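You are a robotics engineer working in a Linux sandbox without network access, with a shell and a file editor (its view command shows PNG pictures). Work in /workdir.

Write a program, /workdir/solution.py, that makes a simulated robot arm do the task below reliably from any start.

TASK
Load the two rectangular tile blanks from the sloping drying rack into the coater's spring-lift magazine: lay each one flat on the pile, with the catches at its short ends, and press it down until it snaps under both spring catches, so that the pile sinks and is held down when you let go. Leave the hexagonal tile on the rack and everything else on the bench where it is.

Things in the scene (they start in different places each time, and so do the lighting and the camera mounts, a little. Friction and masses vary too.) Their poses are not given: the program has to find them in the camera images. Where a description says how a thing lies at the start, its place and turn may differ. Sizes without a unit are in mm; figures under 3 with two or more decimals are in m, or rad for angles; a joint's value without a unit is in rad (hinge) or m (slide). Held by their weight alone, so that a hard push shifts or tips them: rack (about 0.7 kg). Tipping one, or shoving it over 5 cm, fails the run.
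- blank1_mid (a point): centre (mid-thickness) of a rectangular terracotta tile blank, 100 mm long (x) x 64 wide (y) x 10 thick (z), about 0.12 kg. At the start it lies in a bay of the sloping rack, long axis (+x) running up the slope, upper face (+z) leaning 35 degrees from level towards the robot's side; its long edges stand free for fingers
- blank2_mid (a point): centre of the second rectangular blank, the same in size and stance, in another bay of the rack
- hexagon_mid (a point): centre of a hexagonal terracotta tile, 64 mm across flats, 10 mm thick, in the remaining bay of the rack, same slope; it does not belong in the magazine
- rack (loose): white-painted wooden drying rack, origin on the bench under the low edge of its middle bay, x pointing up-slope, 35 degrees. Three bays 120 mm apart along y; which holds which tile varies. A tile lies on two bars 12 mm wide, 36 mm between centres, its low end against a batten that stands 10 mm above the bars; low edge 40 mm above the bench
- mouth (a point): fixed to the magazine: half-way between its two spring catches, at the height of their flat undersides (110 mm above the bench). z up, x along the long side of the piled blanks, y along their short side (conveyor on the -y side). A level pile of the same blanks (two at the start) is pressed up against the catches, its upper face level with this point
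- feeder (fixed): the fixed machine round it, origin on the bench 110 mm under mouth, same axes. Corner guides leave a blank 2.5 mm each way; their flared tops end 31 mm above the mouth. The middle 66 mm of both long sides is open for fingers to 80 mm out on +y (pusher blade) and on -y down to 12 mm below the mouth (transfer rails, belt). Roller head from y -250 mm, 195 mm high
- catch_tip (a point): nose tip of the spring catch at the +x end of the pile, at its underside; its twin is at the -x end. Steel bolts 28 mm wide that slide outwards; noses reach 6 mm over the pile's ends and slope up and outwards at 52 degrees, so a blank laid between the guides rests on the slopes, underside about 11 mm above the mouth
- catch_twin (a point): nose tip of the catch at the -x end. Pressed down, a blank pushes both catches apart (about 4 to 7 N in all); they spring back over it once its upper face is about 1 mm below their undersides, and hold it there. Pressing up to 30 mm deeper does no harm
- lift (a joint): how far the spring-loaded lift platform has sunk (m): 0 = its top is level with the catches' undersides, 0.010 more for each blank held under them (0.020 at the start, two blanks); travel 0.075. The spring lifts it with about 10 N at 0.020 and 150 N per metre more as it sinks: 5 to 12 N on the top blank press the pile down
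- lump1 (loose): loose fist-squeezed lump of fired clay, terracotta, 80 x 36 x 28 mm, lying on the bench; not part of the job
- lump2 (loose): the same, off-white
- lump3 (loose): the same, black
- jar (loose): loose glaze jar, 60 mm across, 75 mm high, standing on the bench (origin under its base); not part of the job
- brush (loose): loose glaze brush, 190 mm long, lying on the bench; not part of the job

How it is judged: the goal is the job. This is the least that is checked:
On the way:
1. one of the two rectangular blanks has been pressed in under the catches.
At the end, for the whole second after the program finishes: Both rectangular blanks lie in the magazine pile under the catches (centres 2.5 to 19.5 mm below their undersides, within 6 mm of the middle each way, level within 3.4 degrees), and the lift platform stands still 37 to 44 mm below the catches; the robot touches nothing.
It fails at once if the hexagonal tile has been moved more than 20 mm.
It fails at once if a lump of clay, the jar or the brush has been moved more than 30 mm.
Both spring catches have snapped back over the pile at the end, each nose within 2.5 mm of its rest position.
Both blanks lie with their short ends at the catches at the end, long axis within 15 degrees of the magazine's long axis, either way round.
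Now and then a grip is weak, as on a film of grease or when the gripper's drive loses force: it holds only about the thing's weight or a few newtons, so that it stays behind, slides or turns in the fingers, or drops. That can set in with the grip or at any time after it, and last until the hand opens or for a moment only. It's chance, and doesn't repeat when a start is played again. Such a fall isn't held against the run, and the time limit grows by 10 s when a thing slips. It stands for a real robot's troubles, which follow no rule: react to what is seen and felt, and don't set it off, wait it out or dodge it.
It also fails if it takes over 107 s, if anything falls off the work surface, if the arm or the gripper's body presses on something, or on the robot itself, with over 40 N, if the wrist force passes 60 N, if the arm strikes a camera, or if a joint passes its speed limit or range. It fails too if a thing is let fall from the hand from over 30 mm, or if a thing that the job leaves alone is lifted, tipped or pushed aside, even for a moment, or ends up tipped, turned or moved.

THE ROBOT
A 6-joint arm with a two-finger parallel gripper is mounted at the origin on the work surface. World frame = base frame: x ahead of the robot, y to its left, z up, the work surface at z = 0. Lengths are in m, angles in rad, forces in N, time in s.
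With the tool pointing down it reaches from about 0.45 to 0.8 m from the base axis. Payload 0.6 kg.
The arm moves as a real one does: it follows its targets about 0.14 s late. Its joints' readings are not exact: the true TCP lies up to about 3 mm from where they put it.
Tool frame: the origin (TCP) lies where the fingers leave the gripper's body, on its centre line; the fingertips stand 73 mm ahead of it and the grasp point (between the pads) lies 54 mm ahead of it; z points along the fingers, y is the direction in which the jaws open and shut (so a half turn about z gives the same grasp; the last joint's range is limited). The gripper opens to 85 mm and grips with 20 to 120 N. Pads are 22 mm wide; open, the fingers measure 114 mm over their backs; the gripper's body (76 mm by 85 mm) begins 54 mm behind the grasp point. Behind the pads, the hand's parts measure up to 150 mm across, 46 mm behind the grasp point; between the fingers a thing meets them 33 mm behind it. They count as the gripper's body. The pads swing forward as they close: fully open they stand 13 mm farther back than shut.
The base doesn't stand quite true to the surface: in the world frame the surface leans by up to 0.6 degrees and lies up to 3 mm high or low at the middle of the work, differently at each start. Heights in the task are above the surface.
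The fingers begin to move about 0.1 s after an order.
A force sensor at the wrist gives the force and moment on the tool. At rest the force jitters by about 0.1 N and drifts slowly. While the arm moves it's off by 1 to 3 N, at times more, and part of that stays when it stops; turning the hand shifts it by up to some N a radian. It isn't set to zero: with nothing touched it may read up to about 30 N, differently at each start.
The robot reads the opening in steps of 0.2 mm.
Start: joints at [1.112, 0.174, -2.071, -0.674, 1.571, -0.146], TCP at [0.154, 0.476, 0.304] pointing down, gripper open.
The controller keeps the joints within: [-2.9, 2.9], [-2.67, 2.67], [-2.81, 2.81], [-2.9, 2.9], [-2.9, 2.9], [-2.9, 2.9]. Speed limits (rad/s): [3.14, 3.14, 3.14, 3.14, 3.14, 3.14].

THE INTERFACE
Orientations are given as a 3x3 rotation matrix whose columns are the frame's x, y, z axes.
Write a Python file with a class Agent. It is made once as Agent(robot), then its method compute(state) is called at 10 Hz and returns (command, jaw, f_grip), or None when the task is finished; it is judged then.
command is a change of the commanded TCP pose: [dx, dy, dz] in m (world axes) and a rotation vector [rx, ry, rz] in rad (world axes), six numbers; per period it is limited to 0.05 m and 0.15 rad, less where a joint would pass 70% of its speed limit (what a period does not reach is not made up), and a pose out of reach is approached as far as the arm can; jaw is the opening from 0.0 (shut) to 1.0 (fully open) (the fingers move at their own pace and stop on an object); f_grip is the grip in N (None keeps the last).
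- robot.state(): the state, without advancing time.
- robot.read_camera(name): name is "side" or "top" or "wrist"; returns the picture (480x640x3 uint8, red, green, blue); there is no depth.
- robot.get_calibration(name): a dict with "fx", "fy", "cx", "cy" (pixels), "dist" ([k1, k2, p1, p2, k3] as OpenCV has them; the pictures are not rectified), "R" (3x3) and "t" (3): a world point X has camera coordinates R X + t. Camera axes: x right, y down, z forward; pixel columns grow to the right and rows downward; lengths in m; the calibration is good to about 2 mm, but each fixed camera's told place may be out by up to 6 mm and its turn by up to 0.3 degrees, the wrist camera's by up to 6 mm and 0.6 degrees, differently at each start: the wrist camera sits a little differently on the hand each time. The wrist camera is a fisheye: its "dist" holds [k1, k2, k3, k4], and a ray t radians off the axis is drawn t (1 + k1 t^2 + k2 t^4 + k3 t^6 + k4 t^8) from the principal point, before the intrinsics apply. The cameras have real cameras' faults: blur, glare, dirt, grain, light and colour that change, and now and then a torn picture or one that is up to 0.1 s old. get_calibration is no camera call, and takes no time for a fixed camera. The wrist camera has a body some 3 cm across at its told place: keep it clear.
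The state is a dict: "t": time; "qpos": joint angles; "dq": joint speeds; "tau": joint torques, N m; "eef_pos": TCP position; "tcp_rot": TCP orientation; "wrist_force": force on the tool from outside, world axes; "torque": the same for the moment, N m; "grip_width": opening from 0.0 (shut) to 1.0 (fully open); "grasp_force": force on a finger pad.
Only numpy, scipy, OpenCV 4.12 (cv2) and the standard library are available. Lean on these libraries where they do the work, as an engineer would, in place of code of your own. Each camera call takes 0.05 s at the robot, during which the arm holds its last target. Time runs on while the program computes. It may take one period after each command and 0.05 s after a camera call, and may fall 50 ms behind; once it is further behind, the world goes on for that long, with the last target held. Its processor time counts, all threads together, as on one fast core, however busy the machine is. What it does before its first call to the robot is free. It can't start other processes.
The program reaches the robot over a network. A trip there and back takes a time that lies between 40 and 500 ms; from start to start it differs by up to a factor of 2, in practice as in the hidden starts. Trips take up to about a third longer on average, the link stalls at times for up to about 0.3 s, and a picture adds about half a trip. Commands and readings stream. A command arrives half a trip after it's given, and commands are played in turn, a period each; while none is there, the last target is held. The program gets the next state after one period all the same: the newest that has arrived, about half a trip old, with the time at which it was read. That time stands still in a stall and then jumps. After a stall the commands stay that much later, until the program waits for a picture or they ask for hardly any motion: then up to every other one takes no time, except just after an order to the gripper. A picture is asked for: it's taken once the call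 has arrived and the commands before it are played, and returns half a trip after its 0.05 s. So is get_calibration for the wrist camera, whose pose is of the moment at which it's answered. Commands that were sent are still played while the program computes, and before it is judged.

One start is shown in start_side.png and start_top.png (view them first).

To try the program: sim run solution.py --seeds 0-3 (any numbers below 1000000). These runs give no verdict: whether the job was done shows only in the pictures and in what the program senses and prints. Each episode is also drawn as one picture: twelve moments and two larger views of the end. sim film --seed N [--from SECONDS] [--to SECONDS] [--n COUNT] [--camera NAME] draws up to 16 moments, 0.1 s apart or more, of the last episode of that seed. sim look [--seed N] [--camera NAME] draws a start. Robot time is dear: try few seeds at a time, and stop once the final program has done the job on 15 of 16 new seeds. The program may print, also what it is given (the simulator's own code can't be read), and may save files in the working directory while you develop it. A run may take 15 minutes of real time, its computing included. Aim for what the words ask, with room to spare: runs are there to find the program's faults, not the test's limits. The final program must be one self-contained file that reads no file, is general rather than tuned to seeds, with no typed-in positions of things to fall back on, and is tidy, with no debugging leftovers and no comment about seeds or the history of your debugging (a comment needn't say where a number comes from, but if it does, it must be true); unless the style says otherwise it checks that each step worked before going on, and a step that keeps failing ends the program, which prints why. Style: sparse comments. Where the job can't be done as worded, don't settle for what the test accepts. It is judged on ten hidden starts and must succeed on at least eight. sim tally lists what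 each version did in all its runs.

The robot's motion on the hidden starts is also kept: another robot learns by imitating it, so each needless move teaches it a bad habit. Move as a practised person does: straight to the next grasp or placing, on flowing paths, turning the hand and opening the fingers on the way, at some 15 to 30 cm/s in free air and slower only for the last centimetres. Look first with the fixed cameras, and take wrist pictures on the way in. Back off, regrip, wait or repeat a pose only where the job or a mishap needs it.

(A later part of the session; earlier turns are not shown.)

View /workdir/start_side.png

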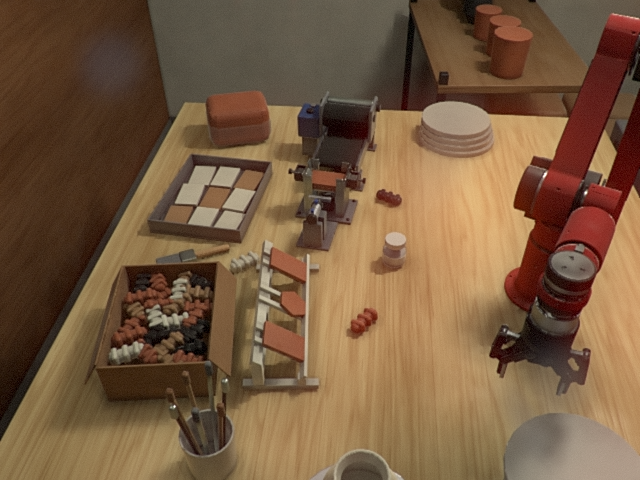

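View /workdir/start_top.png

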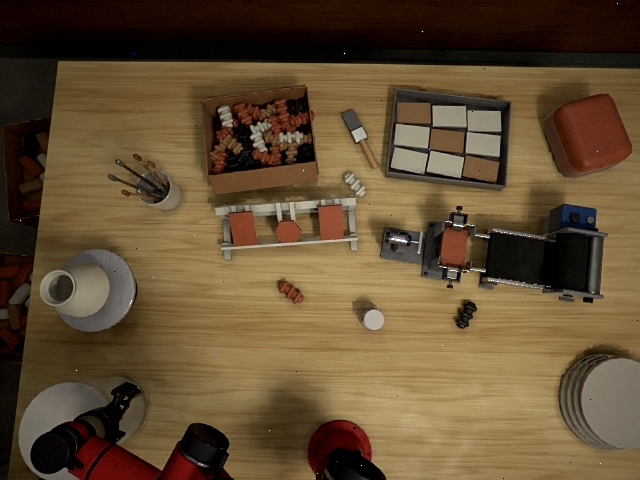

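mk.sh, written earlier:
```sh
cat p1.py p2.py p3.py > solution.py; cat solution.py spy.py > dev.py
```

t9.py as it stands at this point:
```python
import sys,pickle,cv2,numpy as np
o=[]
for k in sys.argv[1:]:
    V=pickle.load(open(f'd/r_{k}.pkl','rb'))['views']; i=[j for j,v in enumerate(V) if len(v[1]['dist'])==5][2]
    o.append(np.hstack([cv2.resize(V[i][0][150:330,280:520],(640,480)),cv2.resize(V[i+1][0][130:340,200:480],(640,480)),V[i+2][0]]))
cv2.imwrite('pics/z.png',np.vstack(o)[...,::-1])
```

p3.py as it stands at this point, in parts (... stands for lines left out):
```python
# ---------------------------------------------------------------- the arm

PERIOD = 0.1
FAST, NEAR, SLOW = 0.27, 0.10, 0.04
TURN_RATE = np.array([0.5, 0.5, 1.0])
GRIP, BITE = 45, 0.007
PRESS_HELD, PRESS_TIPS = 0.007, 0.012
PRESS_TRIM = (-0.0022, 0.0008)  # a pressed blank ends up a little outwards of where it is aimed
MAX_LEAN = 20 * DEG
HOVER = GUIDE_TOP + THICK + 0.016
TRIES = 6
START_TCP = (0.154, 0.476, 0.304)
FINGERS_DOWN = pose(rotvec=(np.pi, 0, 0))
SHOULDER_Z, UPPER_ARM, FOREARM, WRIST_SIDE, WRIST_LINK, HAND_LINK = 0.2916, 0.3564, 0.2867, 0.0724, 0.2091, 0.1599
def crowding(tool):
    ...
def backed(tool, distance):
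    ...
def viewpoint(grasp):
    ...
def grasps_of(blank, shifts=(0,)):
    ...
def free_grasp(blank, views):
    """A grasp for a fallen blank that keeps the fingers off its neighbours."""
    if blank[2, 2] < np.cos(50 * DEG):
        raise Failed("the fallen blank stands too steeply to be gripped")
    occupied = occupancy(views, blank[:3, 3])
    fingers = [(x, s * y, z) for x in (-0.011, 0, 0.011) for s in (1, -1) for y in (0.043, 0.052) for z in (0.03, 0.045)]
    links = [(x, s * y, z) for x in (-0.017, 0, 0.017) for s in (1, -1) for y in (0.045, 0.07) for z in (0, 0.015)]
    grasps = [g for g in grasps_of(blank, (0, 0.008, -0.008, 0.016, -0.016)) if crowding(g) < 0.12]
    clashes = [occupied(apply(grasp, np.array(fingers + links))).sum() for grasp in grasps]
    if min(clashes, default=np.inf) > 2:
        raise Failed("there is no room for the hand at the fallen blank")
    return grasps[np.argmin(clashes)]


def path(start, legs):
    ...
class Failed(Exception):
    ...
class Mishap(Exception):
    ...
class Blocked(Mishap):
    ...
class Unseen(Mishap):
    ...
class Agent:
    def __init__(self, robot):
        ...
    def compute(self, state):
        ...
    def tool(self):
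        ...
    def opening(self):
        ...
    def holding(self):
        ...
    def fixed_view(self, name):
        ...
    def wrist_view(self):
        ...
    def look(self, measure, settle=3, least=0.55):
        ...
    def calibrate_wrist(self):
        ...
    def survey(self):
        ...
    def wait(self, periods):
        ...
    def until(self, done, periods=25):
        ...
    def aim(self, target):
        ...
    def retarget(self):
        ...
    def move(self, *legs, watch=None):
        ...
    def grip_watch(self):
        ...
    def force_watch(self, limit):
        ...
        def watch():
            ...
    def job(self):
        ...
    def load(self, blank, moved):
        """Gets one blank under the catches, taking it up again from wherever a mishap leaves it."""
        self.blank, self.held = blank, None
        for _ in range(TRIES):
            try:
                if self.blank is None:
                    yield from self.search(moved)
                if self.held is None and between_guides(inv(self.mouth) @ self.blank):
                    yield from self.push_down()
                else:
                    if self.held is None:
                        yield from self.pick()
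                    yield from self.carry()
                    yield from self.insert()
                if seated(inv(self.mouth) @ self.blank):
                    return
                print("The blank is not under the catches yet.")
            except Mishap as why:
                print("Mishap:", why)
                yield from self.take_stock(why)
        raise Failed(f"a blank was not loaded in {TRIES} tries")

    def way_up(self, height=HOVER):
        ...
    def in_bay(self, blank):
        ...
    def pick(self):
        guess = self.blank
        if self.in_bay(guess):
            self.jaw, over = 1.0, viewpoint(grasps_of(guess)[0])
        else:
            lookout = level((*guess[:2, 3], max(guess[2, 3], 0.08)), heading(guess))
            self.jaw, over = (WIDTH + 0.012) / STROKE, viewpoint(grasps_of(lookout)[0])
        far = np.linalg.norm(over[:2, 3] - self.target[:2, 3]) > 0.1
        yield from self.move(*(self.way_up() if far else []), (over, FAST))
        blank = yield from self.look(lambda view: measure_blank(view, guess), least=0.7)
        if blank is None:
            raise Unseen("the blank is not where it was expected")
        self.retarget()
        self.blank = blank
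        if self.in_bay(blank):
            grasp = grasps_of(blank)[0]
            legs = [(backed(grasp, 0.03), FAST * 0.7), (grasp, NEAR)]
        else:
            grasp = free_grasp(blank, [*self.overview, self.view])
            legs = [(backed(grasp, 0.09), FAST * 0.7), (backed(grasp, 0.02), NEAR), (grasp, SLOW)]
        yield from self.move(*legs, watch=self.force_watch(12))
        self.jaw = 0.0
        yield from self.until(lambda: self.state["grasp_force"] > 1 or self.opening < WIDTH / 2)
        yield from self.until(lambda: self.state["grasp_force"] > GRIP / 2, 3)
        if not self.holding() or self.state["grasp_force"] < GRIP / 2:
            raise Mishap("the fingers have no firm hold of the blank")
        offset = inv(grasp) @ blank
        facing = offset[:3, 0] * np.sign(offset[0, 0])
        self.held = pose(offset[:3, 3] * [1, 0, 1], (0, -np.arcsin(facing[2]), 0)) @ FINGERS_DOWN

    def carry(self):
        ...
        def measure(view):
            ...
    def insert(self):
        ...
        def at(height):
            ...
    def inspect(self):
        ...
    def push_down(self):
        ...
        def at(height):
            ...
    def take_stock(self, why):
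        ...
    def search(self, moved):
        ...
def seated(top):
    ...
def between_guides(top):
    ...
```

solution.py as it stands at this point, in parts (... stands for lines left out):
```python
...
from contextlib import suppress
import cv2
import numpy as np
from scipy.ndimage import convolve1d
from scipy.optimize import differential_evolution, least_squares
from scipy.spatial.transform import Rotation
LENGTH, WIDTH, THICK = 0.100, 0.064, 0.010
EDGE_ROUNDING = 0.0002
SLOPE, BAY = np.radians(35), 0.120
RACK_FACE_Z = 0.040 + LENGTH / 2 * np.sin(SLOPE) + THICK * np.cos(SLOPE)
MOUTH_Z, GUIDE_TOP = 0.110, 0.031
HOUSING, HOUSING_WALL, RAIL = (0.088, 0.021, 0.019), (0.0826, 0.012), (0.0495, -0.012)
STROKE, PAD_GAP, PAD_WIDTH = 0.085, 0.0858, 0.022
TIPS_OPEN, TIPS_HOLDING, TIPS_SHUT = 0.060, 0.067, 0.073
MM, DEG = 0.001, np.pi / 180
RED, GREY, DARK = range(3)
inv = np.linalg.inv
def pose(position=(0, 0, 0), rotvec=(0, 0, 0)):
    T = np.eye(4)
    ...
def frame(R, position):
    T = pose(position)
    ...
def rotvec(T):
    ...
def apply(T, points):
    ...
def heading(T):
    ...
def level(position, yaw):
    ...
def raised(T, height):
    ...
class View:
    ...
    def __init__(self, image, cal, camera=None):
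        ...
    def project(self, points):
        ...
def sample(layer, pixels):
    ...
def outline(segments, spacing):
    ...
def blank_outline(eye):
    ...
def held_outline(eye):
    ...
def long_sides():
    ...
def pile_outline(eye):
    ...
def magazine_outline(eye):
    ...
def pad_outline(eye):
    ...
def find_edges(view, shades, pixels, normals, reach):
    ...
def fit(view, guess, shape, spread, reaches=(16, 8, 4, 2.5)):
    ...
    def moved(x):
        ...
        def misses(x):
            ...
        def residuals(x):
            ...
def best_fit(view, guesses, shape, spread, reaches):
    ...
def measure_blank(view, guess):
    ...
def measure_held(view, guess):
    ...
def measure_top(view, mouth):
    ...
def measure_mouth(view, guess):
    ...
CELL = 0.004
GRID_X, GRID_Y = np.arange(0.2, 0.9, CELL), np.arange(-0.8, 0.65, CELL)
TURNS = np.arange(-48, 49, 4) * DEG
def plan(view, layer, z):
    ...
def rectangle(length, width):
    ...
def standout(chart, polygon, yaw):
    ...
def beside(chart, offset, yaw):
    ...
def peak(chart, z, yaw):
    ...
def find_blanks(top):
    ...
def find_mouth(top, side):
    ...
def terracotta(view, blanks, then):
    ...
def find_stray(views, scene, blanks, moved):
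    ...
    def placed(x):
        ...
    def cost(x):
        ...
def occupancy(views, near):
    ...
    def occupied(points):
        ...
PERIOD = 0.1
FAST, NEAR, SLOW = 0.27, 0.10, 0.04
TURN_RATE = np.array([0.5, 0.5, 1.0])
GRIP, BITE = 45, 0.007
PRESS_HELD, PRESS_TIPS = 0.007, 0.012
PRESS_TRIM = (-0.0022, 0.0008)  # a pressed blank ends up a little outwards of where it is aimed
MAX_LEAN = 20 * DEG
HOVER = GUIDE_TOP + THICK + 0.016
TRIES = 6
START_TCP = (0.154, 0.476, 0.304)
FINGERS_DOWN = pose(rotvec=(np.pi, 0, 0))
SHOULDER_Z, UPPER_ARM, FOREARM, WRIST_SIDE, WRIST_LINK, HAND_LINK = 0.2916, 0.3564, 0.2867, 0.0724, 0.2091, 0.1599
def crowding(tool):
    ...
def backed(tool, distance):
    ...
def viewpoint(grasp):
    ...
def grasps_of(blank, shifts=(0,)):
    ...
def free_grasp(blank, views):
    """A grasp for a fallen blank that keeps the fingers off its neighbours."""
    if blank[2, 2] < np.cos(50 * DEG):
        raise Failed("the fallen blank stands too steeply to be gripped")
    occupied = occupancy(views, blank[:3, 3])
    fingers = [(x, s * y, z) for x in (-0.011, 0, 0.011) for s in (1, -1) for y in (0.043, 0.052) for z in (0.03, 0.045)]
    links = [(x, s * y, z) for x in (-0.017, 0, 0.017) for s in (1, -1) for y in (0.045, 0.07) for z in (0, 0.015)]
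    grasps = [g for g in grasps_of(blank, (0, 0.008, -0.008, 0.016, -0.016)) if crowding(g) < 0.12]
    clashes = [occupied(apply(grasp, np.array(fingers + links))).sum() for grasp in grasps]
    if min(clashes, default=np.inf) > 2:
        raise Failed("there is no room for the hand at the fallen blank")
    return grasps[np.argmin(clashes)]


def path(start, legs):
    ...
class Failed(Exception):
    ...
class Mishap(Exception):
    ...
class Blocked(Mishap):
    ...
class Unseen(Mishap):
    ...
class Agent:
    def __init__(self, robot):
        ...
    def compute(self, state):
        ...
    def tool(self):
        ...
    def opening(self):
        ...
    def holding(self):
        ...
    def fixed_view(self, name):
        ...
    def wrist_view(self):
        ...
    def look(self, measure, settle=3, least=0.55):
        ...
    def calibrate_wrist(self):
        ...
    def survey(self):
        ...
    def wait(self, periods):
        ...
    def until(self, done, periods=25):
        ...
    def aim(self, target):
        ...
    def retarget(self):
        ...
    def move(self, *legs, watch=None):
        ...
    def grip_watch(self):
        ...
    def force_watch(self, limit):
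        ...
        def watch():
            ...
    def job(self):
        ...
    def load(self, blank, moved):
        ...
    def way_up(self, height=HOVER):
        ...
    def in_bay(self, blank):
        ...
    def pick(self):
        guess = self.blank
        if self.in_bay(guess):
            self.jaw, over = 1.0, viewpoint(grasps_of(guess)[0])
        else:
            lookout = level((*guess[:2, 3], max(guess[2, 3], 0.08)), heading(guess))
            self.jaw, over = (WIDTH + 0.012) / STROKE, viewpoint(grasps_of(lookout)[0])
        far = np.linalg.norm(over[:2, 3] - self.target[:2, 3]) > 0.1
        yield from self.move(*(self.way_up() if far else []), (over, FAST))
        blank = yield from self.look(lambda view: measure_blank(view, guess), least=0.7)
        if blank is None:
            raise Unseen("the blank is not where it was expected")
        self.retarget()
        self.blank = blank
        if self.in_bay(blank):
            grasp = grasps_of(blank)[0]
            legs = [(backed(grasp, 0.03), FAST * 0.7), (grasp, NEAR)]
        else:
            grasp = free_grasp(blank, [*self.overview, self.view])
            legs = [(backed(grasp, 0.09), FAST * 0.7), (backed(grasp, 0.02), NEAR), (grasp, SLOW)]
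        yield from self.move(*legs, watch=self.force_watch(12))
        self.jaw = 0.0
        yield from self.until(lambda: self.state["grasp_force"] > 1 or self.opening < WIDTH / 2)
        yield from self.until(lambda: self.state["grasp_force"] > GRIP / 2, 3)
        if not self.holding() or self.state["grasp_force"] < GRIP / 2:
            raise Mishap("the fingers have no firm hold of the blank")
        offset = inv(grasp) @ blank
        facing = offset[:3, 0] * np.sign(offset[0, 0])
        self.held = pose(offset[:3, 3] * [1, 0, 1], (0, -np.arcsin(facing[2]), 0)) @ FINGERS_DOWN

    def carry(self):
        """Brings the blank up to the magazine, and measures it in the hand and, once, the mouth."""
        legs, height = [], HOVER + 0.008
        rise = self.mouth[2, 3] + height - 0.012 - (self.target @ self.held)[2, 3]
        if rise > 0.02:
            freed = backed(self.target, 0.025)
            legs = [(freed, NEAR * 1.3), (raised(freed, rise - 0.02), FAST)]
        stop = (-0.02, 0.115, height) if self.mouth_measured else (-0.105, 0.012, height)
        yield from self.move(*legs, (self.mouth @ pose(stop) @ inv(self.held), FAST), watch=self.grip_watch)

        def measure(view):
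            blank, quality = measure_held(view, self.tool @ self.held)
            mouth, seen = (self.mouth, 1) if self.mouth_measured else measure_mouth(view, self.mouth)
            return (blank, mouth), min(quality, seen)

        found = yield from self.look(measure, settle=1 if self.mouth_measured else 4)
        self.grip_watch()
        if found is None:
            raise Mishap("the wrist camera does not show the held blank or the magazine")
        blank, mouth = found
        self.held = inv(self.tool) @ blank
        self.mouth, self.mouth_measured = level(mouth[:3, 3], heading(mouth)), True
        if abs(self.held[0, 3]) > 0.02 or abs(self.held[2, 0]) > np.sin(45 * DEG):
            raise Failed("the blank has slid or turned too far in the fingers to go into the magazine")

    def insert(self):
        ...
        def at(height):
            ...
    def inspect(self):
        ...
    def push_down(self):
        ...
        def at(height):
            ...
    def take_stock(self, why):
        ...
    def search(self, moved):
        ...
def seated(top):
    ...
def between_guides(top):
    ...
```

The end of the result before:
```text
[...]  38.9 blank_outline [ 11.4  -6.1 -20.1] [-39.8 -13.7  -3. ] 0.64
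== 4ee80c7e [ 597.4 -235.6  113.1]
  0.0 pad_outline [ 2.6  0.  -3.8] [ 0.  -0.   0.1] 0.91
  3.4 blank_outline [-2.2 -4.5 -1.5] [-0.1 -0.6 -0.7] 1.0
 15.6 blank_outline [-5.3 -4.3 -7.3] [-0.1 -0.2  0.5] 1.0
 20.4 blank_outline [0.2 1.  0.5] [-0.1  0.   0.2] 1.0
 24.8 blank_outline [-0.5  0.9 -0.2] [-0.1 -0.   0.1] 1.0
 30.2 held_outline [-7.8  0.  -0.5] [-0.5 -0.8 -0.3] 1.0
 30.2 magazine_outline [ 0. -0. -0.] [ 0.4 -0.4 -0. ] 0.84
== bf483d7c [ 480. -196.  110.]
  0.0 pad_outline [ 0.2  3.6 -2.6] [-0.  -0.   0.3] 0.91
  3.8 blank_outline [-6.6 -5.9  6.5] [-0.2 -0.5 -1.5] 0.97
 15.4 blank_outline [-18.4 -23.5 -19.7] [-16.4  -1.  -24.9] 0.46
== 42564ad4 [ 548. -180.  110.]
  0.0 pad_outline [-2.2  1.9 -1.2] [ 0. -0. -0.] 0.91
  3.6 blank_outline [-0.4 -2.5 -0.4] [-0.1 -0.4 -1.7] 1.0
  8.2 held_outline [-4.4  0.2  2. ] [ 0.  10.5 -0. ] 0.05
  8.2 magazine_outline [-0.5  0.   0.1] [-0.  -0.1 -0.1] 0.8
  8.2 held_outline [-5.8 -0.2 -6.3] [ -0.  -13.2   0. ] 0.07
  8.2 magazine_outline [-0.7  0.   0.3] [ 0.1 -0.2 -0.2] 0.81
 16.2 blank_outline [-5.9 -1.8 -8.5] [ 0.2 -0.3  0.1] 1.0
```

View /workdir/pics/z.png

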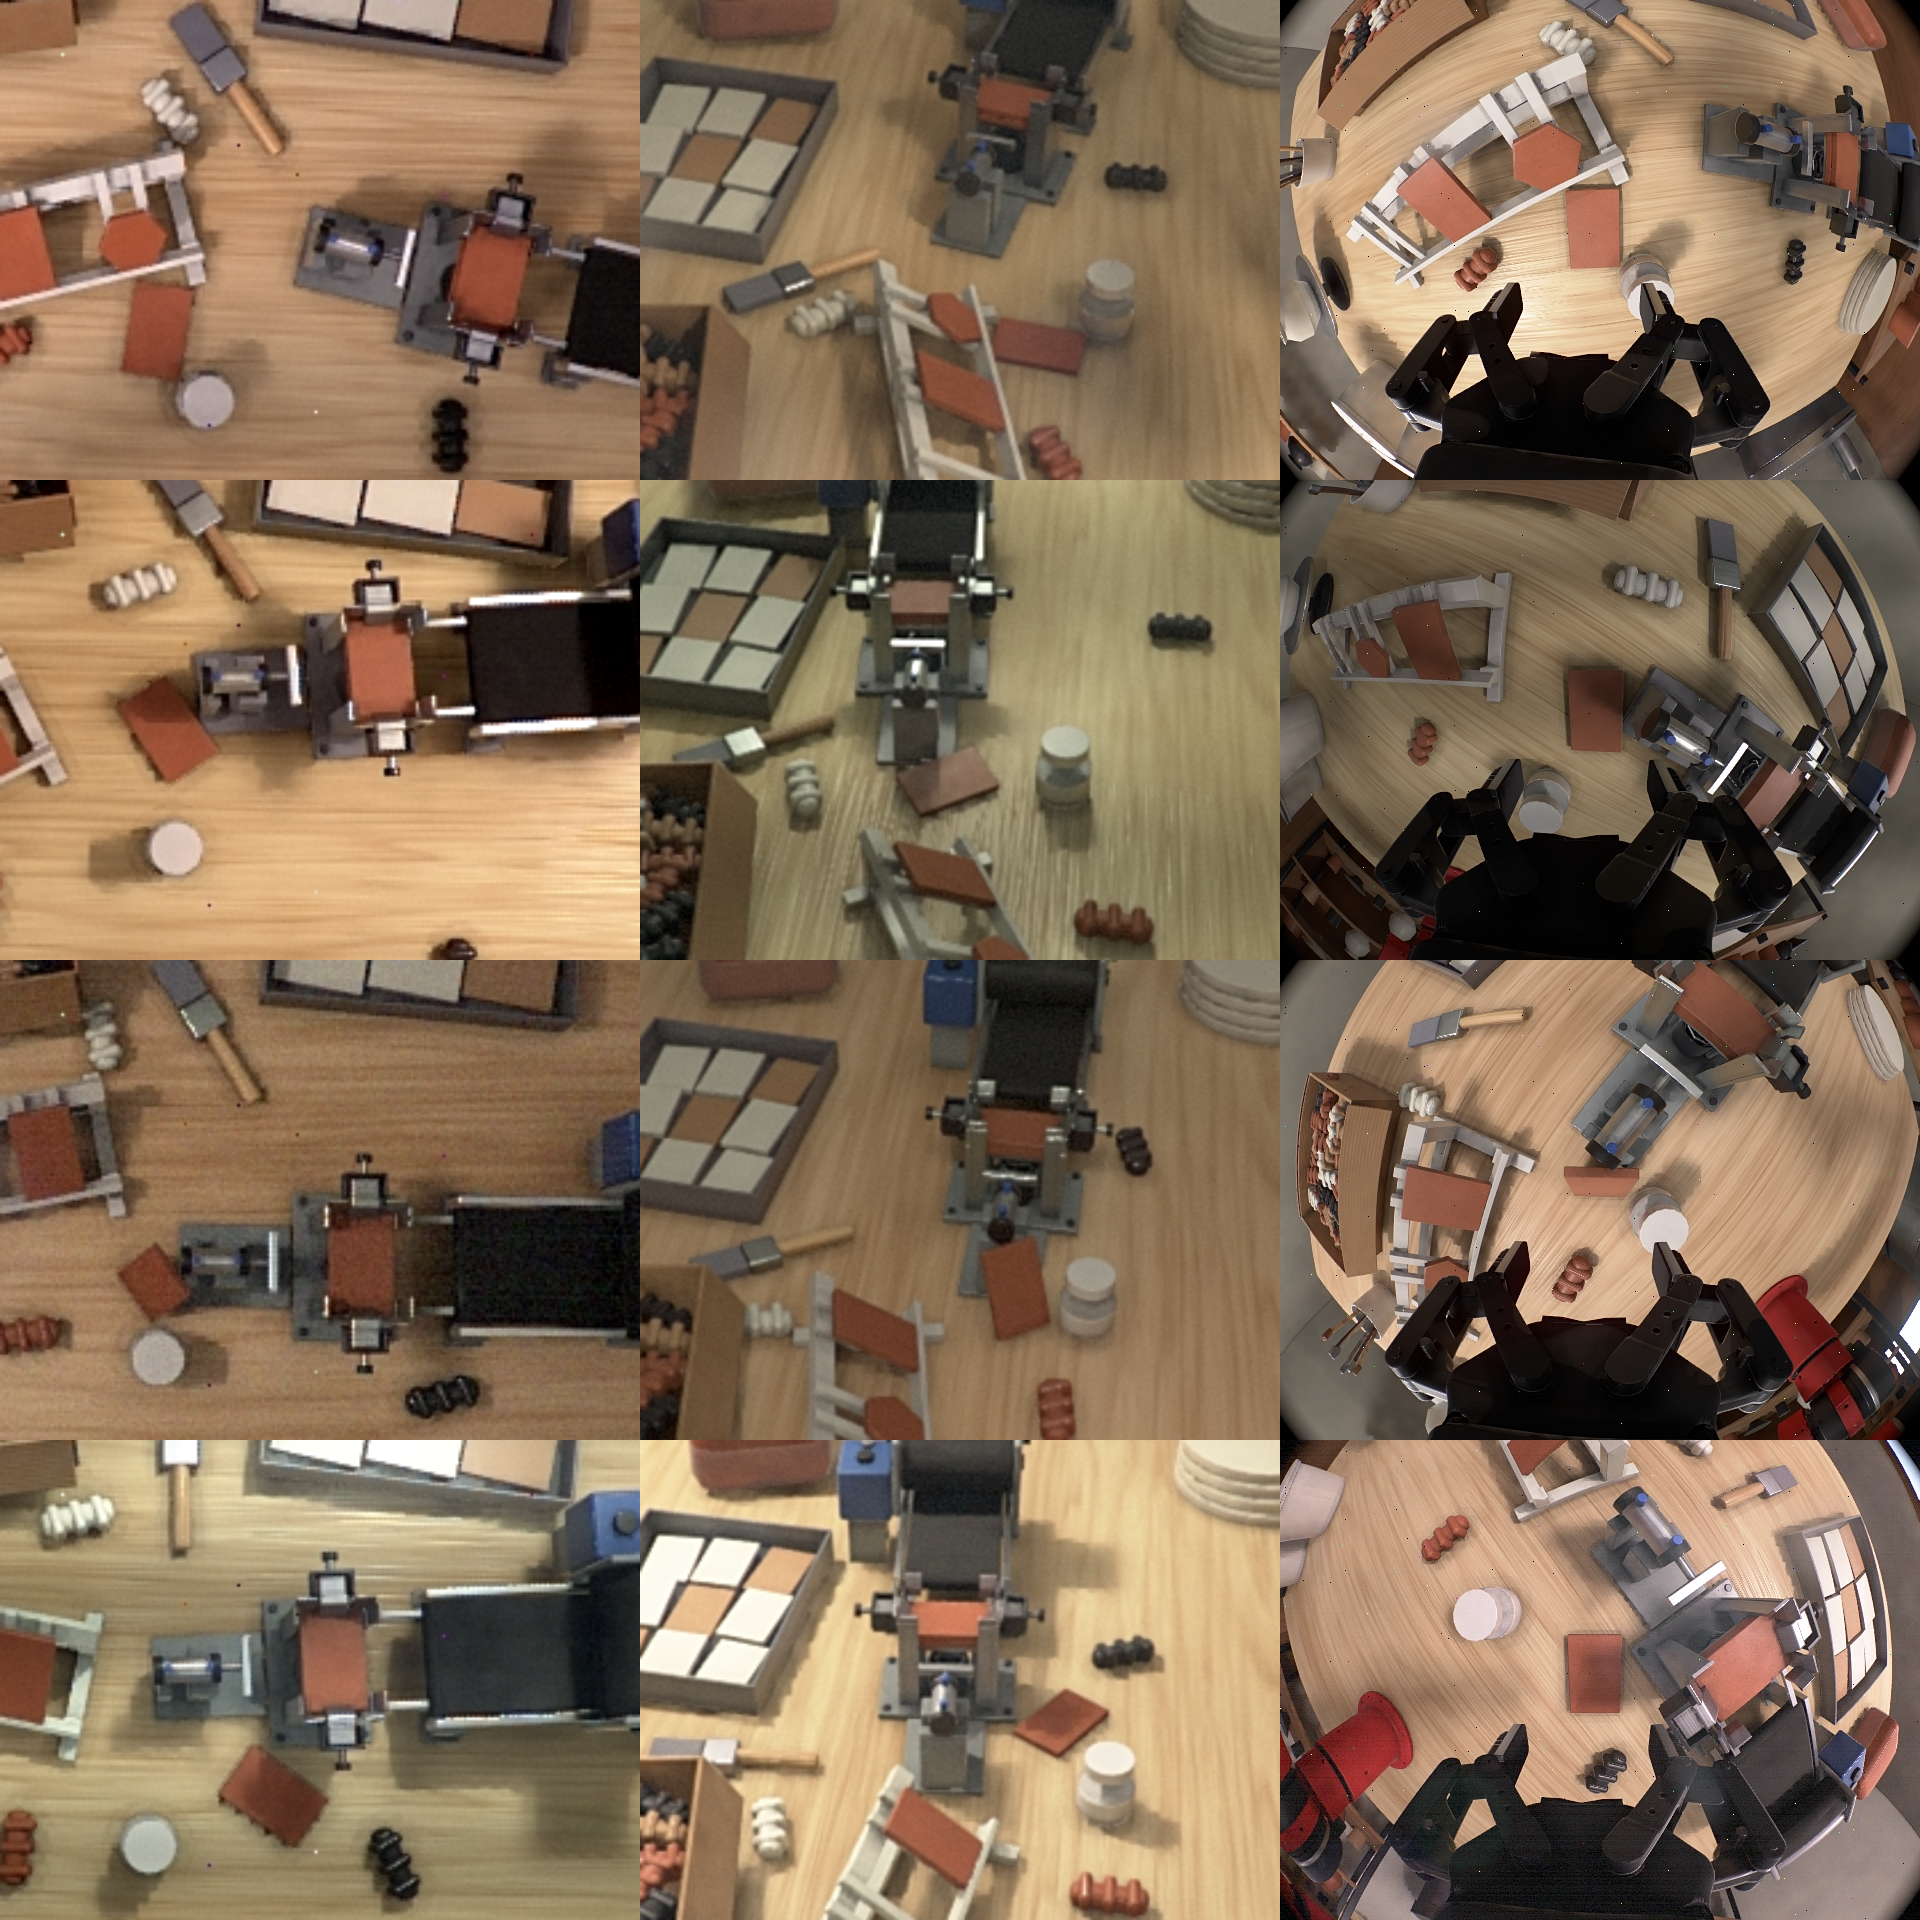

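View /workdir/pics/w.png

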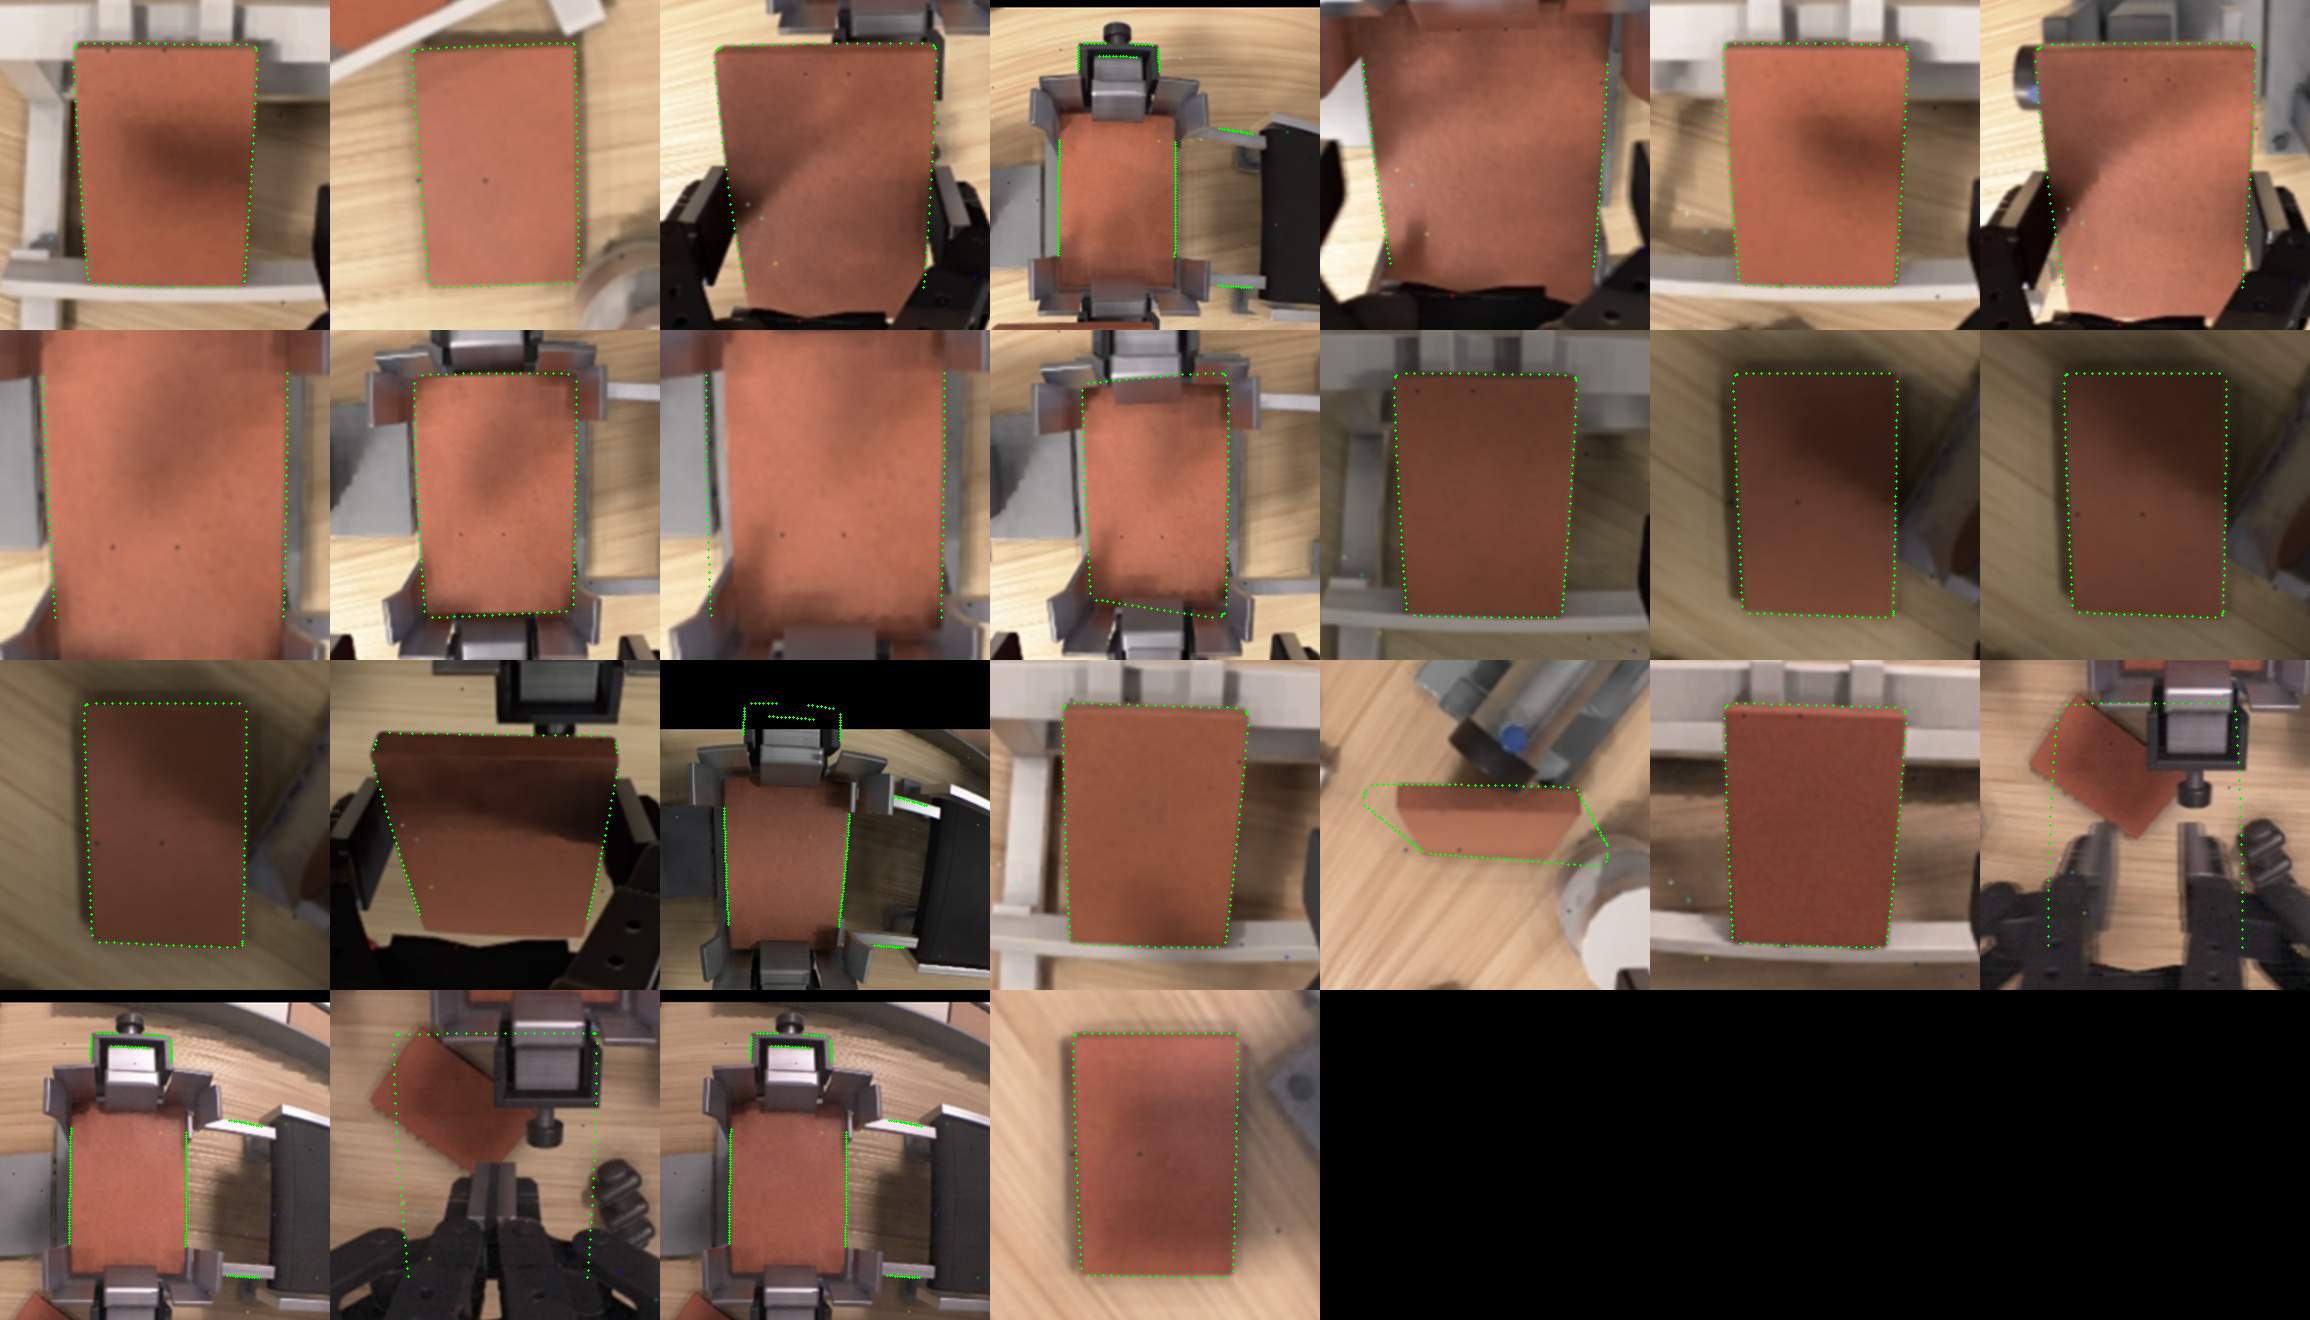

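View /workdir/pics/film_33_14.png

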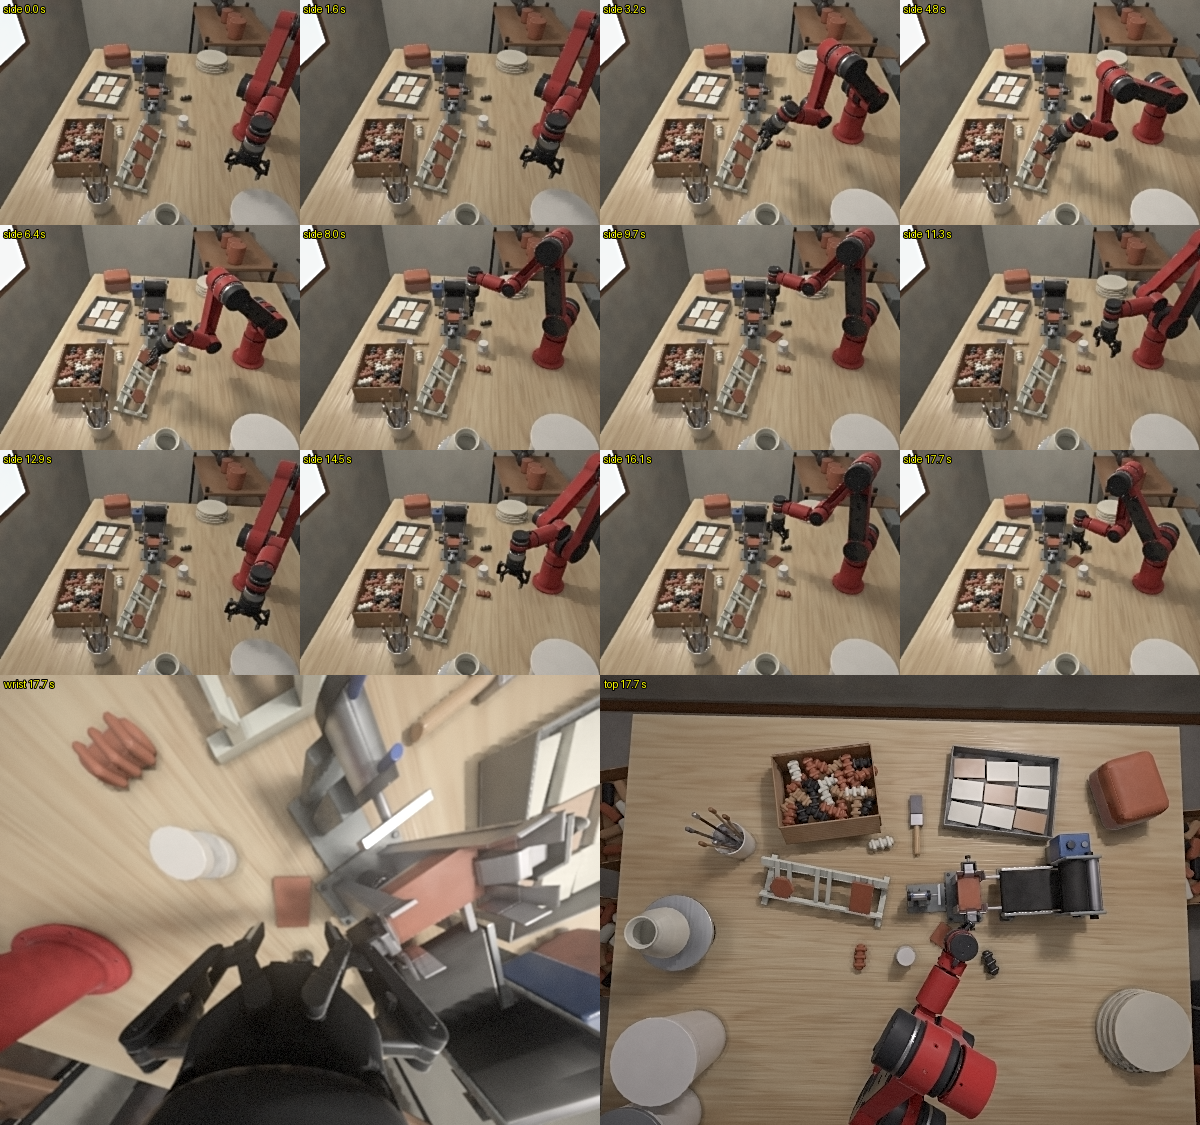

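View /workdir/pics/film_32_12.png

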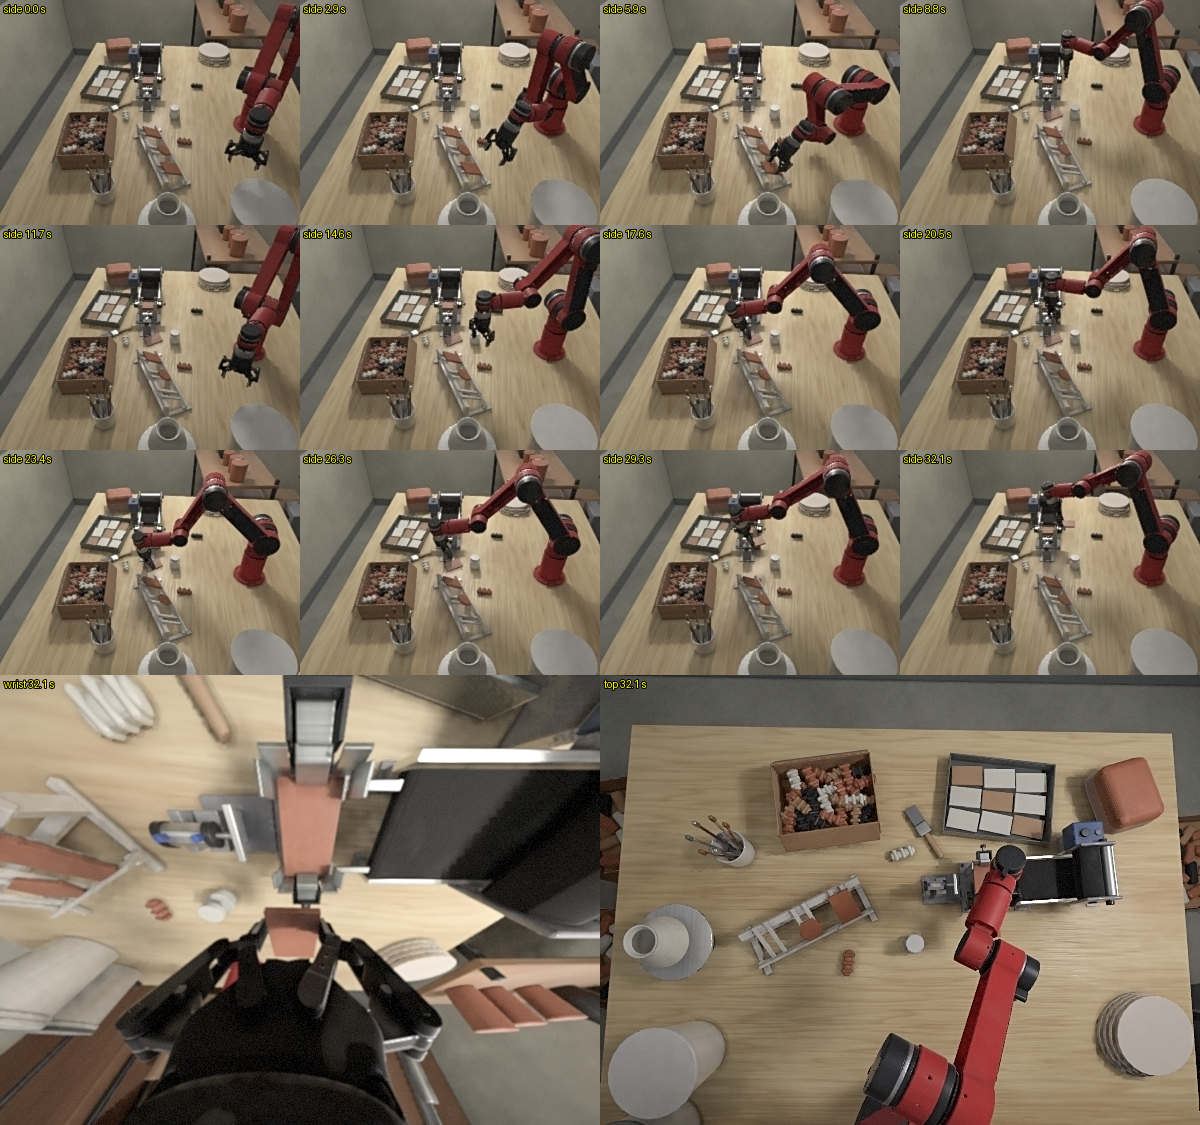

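```bash
cd /workdir; python3 - <<'E'
s=open('p3.py').read()
a=s.index("    fingers = [(x, s * y"); b=s.index("def path")
s=s[:a]+'''    swept = swept_hand()
    grasps = [g for g in grasps_of(blank, (0, 0.006, -0.006, 0.012, -0.012)) if crowding(g) < 0.12]
    clashes = np.array([occupied(apply(grasp, swept)).sum() for grasp in grasps])
    if min(clashes, default=np.inf) > 6:
        raise Failed("there is no room for the hand at the fallen blank")
    return grasps[np.argmin(clashes)]


def swept_hand():
    """Points of the space that fingers, links, body and camera pass through on their way in."""
    boxes = [((-0.012, 0.012), (s * 0.040, s * 0.053), 0.045) for s in (1, -1)]
    boxes += [((-0.018, 0.018), (s * 0.020, s * 0.072), 0.012) for s in (1, -1)]
    boxes += [((-0.038, 0.038), (-0.042, 0.042), -0.005), ((0.055, 0.095), (-0.01, 0.028), -0.05)]
    grids = [np.meshgrid(np.linspace(*x, 5), np.linspace(*y, 6), np.arange(front, -0.11, -0.008)) for x, y, front in boxes]
    return np.vstack([np.stack(grid, -1).reshape(-1, 3) for grid in grids])


'''+s[b:]
s=s.replace("legs = [(backed(grasp, 0.09), FAST * 0.7), (backed(grasp, 0.02), NEAR), (grasp, SLOW)]","legs = [(backed(grasp, 0.14), FAST * 0.7), (backed(grasp, 0.02), NEAR * 0.6), (grasp, SLOW)]")
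a=s.index("        legs, height = [], HOVER"); b=s.index("        def measure(view):")
s=s[:a]+'''        height = HOVER + 0.008 + LENGTH / 2 * abs(self.held[2, 0])
        stop = (-0.02, 0.115, height) if self.mouth_measured else (-0.1, 0.012, height)
        stop = backed(self.mouth @ pose(stop) @ FINGERS_DOWN, self.held[2, 3])
        legs, rise = [], self.mouth[2, 3] + height - 0.012 - (self.target @ self.held)[2, 3]
        if rise > 0.02:
            freed = backed(self.target, 0.025 if self.in_bay(self.blank) else rise - 0.015)
            legs = [(freed, NEAR * 1.3), (raised(freed, rise + self.target[2, 3] - freed[2, 3]), FAST)]
        yield from self.move(*legs, (stop, FAST), watch=self.grip_watch)

'''+s[b:]
s=s.replace("if abs(self.held[0, 3]) > 0.02 or","if abs(self.held[0, 3]) > 0.022 or")
open('p3.py','w').write(s)
E
sh mk.sh; cat > t10.py <<'E'
import sys,pickle,time
exec(open('solution.py').read())
np.set_printoptions(linewidth=250)
for k in sys.argv[1:]:
    R=pickle.load(open(f'd/r_{k}.pkl','rb')); V=R['views']; i=[j for j,v in enumerate(V) if len(v[1]['dist'])==5][2]
    vs=[View(*V[j][:3]) for j in(i,i+1,i+2)]
    blank=max([f for f in R['fits'] if f[0]==i+2],key=lambda f:f[5])[4]
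    t=time.time(); occ=occupancy(vs,blank[:3,3]); sw=swept_hand()
    gs=grasps_of(blank,(0,.006,-.006,.012,-.012))
    print(k,len(sw),[(round((inv(g)@blank)[0,3]*1000),round(np.degrees(np.arcsin((inv(g)@blank)[2,0]))),round(float(crowding(g)),2),int(occ(apply(g,sw)).sum())) for g in gs],time.time()-t)
E
python3 t10.py 6b7da17b 4ee80c7e 42564ad4
```

```text
6b7da17b 2820 [(0, 0, -0.16, 100), (-6, 0, -0.18, 133), (6, 0, -0.14, 112), (-12, 0, -0.2, 104), (12, 0, -0.12, 116), (0, 4, -0.12, 124), (-5, 4, -0.14, 109), (6, 4, -0.1, 98), (-11, 4, -0.16, 122), (12, 4, -0.08, 93), (0, -4, -0.2, 102), (-6, -4, -0.22, 115), (5, -4, -0.18, 124), (-12, -4, -0.25, 127), (11, -4, -0.16, 125), (1, 8, -0.1, 101), (-5, 8, -0.12, 109), (-11, 8, -0.14, 114), (-1, -8, -0.26, 124), (-7, -8, -0.28, 102), (5, -8, -0.24, 112), (-13, -8, -0.3, 115), (11, -8, -0.21, 113), (-10, 12, -0.12, 93), (-1, -12, -0.32, 102), (-7, -12, -0.34, 125), (4, -12, -0.3, 109), (-13, -12, -0.36, 156), (10, -12, -0.27, 112), (-2, -16, -0.38, 133), (-8, -16, -0.4, 159), (4, -16, -0.36, 111), (-13, -16, -0.43, 192), (10, -16, -0.34, 95), (-2, -20, -0.45, 159), (-8, -20, -0.48, 181), (3, -20, -0.43, 137), (-14, -20, -0.5, 220), (9, -20, -0.41, 115), (7, 8, -0.08, 78), (-4, 12, -0.1, 90), (13, 8, -0.06, 66), (-10, 16, -0.07, 60), (1, 12, -0.07, 59), (-4, 16, -0.04, 68), (7, 12, -0.04, 69), (-9, 20, -0.02, 53), (13, 12, -0.01, 58), (2, 16, -0.01, 48), (-3, 20, 0.01, 57), (8, 16, 0.02, 66), (2, 20, 0.04, 44), (13, 16, 0.05, 71), (8, 20, 0.08, 74), (14, 20, 0.11, 87)] 0.0630486011505127
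4ee80c7e 2820 [(0, 0, -0.47, 450), (-6, 0, -0.47, 466), (6, 0, -0.47, 424), (-12, 0, -0.47, 438), (12, 0, -0.47, 365), (0, 4, -0.41, 394), (-5, 4, -0.41, 425), (6, 4, -0.41, 343), (-11, 4, -0.41, 434), (12, 4, -0.41, 297), (0, -4, -0.52, 495), (-6, -4, -0.52, 451), (5, -4, -0.52, 480), (-12, -4, -0.53, 377), (11, -4, -0.52, 451), (1, 8, -0.36, 331), (-5, 8, -0.35, 360), (7, 8, -0.36, 300), (-11, 8, -0.35, 383), (13, 8, -0.36, 265), (-1, -8, -0.57, 452), (-7, -8, -0.58, 387), (5, -8, -0.57, 504), (-13, -8, -0.58, 298), (11, -8, -0.57, 512), (1, 12, -0.29, 301), (-4, 12, -0.29, 322), (7, 12, -0.29, 278), (-10, 12, -0.29, 330), (13, 12, -0.3, 232), (-1, -12, -0.62, 381), (-7, -12, -0.62, 275), (4, -12, -0.62, 455), (-13, -12, -0.62, 198), (10, -12, -0.61, 502), (2, 16, -0.23, 272), (-4, 16, -0.23, 303), (8, 16, -0.23, 254), (-10, 16, -0.23, 313), (13, 16, -0.23, 198), (-2, -16, -0.66, 259), (-8, -16, -0.67, 173), (4, -16, -0.66, 375), (-13, -16, -0.67, 139), (10, -16, -0.66, 482), (2, 20, -0.16, 266), (-3, 20, -0.16, 285), (8, 20, -0.16, 233), (-9, 20, -0.16, 292), (14, 20, -0.17, 168), (-2, -20, -0.7, 181), (-8, -20, -0.71, 140), (3, -20, -0.7, 240), (-14, -20, -0.71, 110), (9, -20, -0.7, 363)] 0.05785417556762695
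42564ad4 2820 [(0, 0, -0.14, 39), (-6, 0, -0.15, 60), (6, 0, -0.14, 25), (-12, 0, -0.15, 85), (12, 0, -0.13, 15), (0, 4, -0.13, 19), (-5, 4, -0.14, 34), (6, 4, -0.13, 11), (-11, 4, -0.14, 49), (12, 4, -0.12, 6), (0, -4, -0.16, 73), (-6, -4, -0.16, 109), (5, -4, -0.15, 50), (-12, -4, -0.17, 150), (11, -4, -0.14, 31), (1, 8, -0.12, 13), (-5, 8, -0.13, 20), (7, 8, -0.12, 6), (-11, 8, -0.13, 27), (13, 8, -0.11, 3), (-1, -8, -0.17, 131), (-7, -8, -0.18, 182), (5, -8, -0.17, 90), (-13, -8, -0.19, 243), (11, -8, -0.16, 62), (1, 12, -0.11, 5), (-4, 12, -0.12, 11), (7, 12, -0.11, 3), (-10, 12, -0.12, 20), (13, 12, -0.11, 1), (-1, -12, -0.19, 213), (-7, -12, -0.2, 270), (4, -12, -0.18, 163), (-13, -12, -0.2, 331), (10, -12, -0.18, 117), (2, 16, -0.11, 1), (-4, 16, -0.11, 5), (8, 16, -0.1, 1), (-10, 16, -0.12, 11), (13, 16, -0.1, 0), (-2, -16, -0.21, 282), (-8, -16, -0.22, 331), (4, -16, -0.2, 236), (-13, -16, -0.23, 380), (10, -16, -0.2, 187), (2, 20, -0.1, 1), (-3, 20, -0.11, 2), (8, 20, -0.1, 0), (-9, 20, -0.11, 7), (14, 20, -0.1, 0), (-2, -20, -0.23, 324), (-8, -20, -0.24, 351), (3, -20, -0.22, 282), (-14, -20, -0.25, 399), (9, -20, -0.22, 248)] 0.05539369583129883
```

```bash
cd /workdir; python3 - <<'E'
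s=open('p3.py').read()
s=s.replace('''"""A grasp for a fallen blank that keeps the fingers off its neighbours."""''','''"""The grasp for a fallen blank that best avoids its neighbours, and whether its way is surely clear."""''')
s=s.replace("default=np.inf) > 6:","default=np.inf) > 0.05 * len(swept):").replace("return grasps[np.argmin(clashes)]","return grasps[clashes.argmin()], clashes.min() < 3")
s=s.replace('''            legs = [(backed(grasp, 0.03), FAST * 0.7), (grasp, NEAR)]
''','''            legs, limit = [(backed(grasp, 0.03), FAST * 0.7), (grasp, NEAR)], 12
''')
s=s.replace('''            grasp = free_grasp(blank, [*self.overview, self.view])
            legs = [(backed(grasp, 0.14), FAST * 0.7), (backed(grasp, 0.02), NEAR * 0.6), (grasp, SLOW)]
        yield from self.move(*legs, watch=self.force_watch(12))''','''            grasp, clear = free_grasp(blank, [*self.overview, self.view])
            speeds = (NEAR, SLOW) if clear else (CREEP, CREEP)
            legs = [(backed(grasp, 0.14), FAST * 0.7), (backed(grasp, 0.06), NEAR if clear else SLOW),
                    (backed(grasp, 0.02), speeds[0]), (grasp, speeds[1])]
            limit = 9
        yield from self.move(*legs, watch=self.force_watch(limit))''')
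s=s.replace("FAST, NEAR, SLOW = 0.27, 0.10, 0.04","FAST, NEAR, SLOW, CREEP = 0.27, 0.10, 0.04, 0.015")
s=s.replace('''        self.blank, self.held = blank, None
''','''        self.blank, self.held, mishaps = blank, None, []
''').replace('''                yield from self.take_stock(why)
''','''                mishaps.append(str(why))
                yield from self.take_stock(why)
                if mishaps.count(str(why)) == 3:
                    raise Failed(f"three times {why}")
''')
open('p3.py','w').write(s)
E
sh mk.sh;  sim run fc.py --seeds 12;  sim run fd.py --seeds 14-15
```

```text
seed 12: ran (68.38 s, 1.36 s of it while the program computed)
  peaks (forces smoothed over 0.04 s; joint_speed as a share of its limit): {'wrist_N': 24.17, 'joint_speed': 0.59}
  printed:
    rec 4ee80c7e
    inject y 0.2 7.7
    Mishap: the blank slipped out of the fingers
    The blank is not under the catches yet.
    inject n 5 40.6
    Mishap: the blank slipped out of the fingers
    The blank is not under the catches yet.
    Both blanks are under the catches.
    rec 4ee80c7e
seed 12 drawn, picture: /workdir/pics/film_34_12.png
1 run
seed 14: ran (36.6 s, 1.32 s of it while the program computed)
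  peaks (forces smoothed over 0.04 s; joint_speed as a share of its limit): {'wrist_N': 18.98, 'joint_speed': 0.48}
  printed:
    rec 42564ad4
    inject y 0.04 7.5
    Mishap: the blank slipped out of the fingers
    Mishap: the hand met something
    Mishap: the hand met something
    Mishap: the hand met something
    Stopped: three times the hand met something
    rec 42564ad4
seed 15: ran (64.64 s, 2.09 s of it while the program computed)
  peaks (forces smoothed over 0.04 s; joint_speed as a share of its limit): {'wrist_N': 19.04, 'joint_speed': 0.6}
  printed:
    rec 06c8b811
    inject y 0.04 8.1
    Mishap: the blank slipped out of the fingers
    inject n 4 31.1
    Mishap: the blank slipped out of the fingers
    The blank is not under the catches yet.
    The blank is not under the catches yet.
    Both blanks are under the catches.
    rec 06c8b811
seed 14 drawn, picture: /workdir/pics/film_36_14.png
seed 15 drawn, picture: /workdir/pics/film_36_15.png
2 run
```

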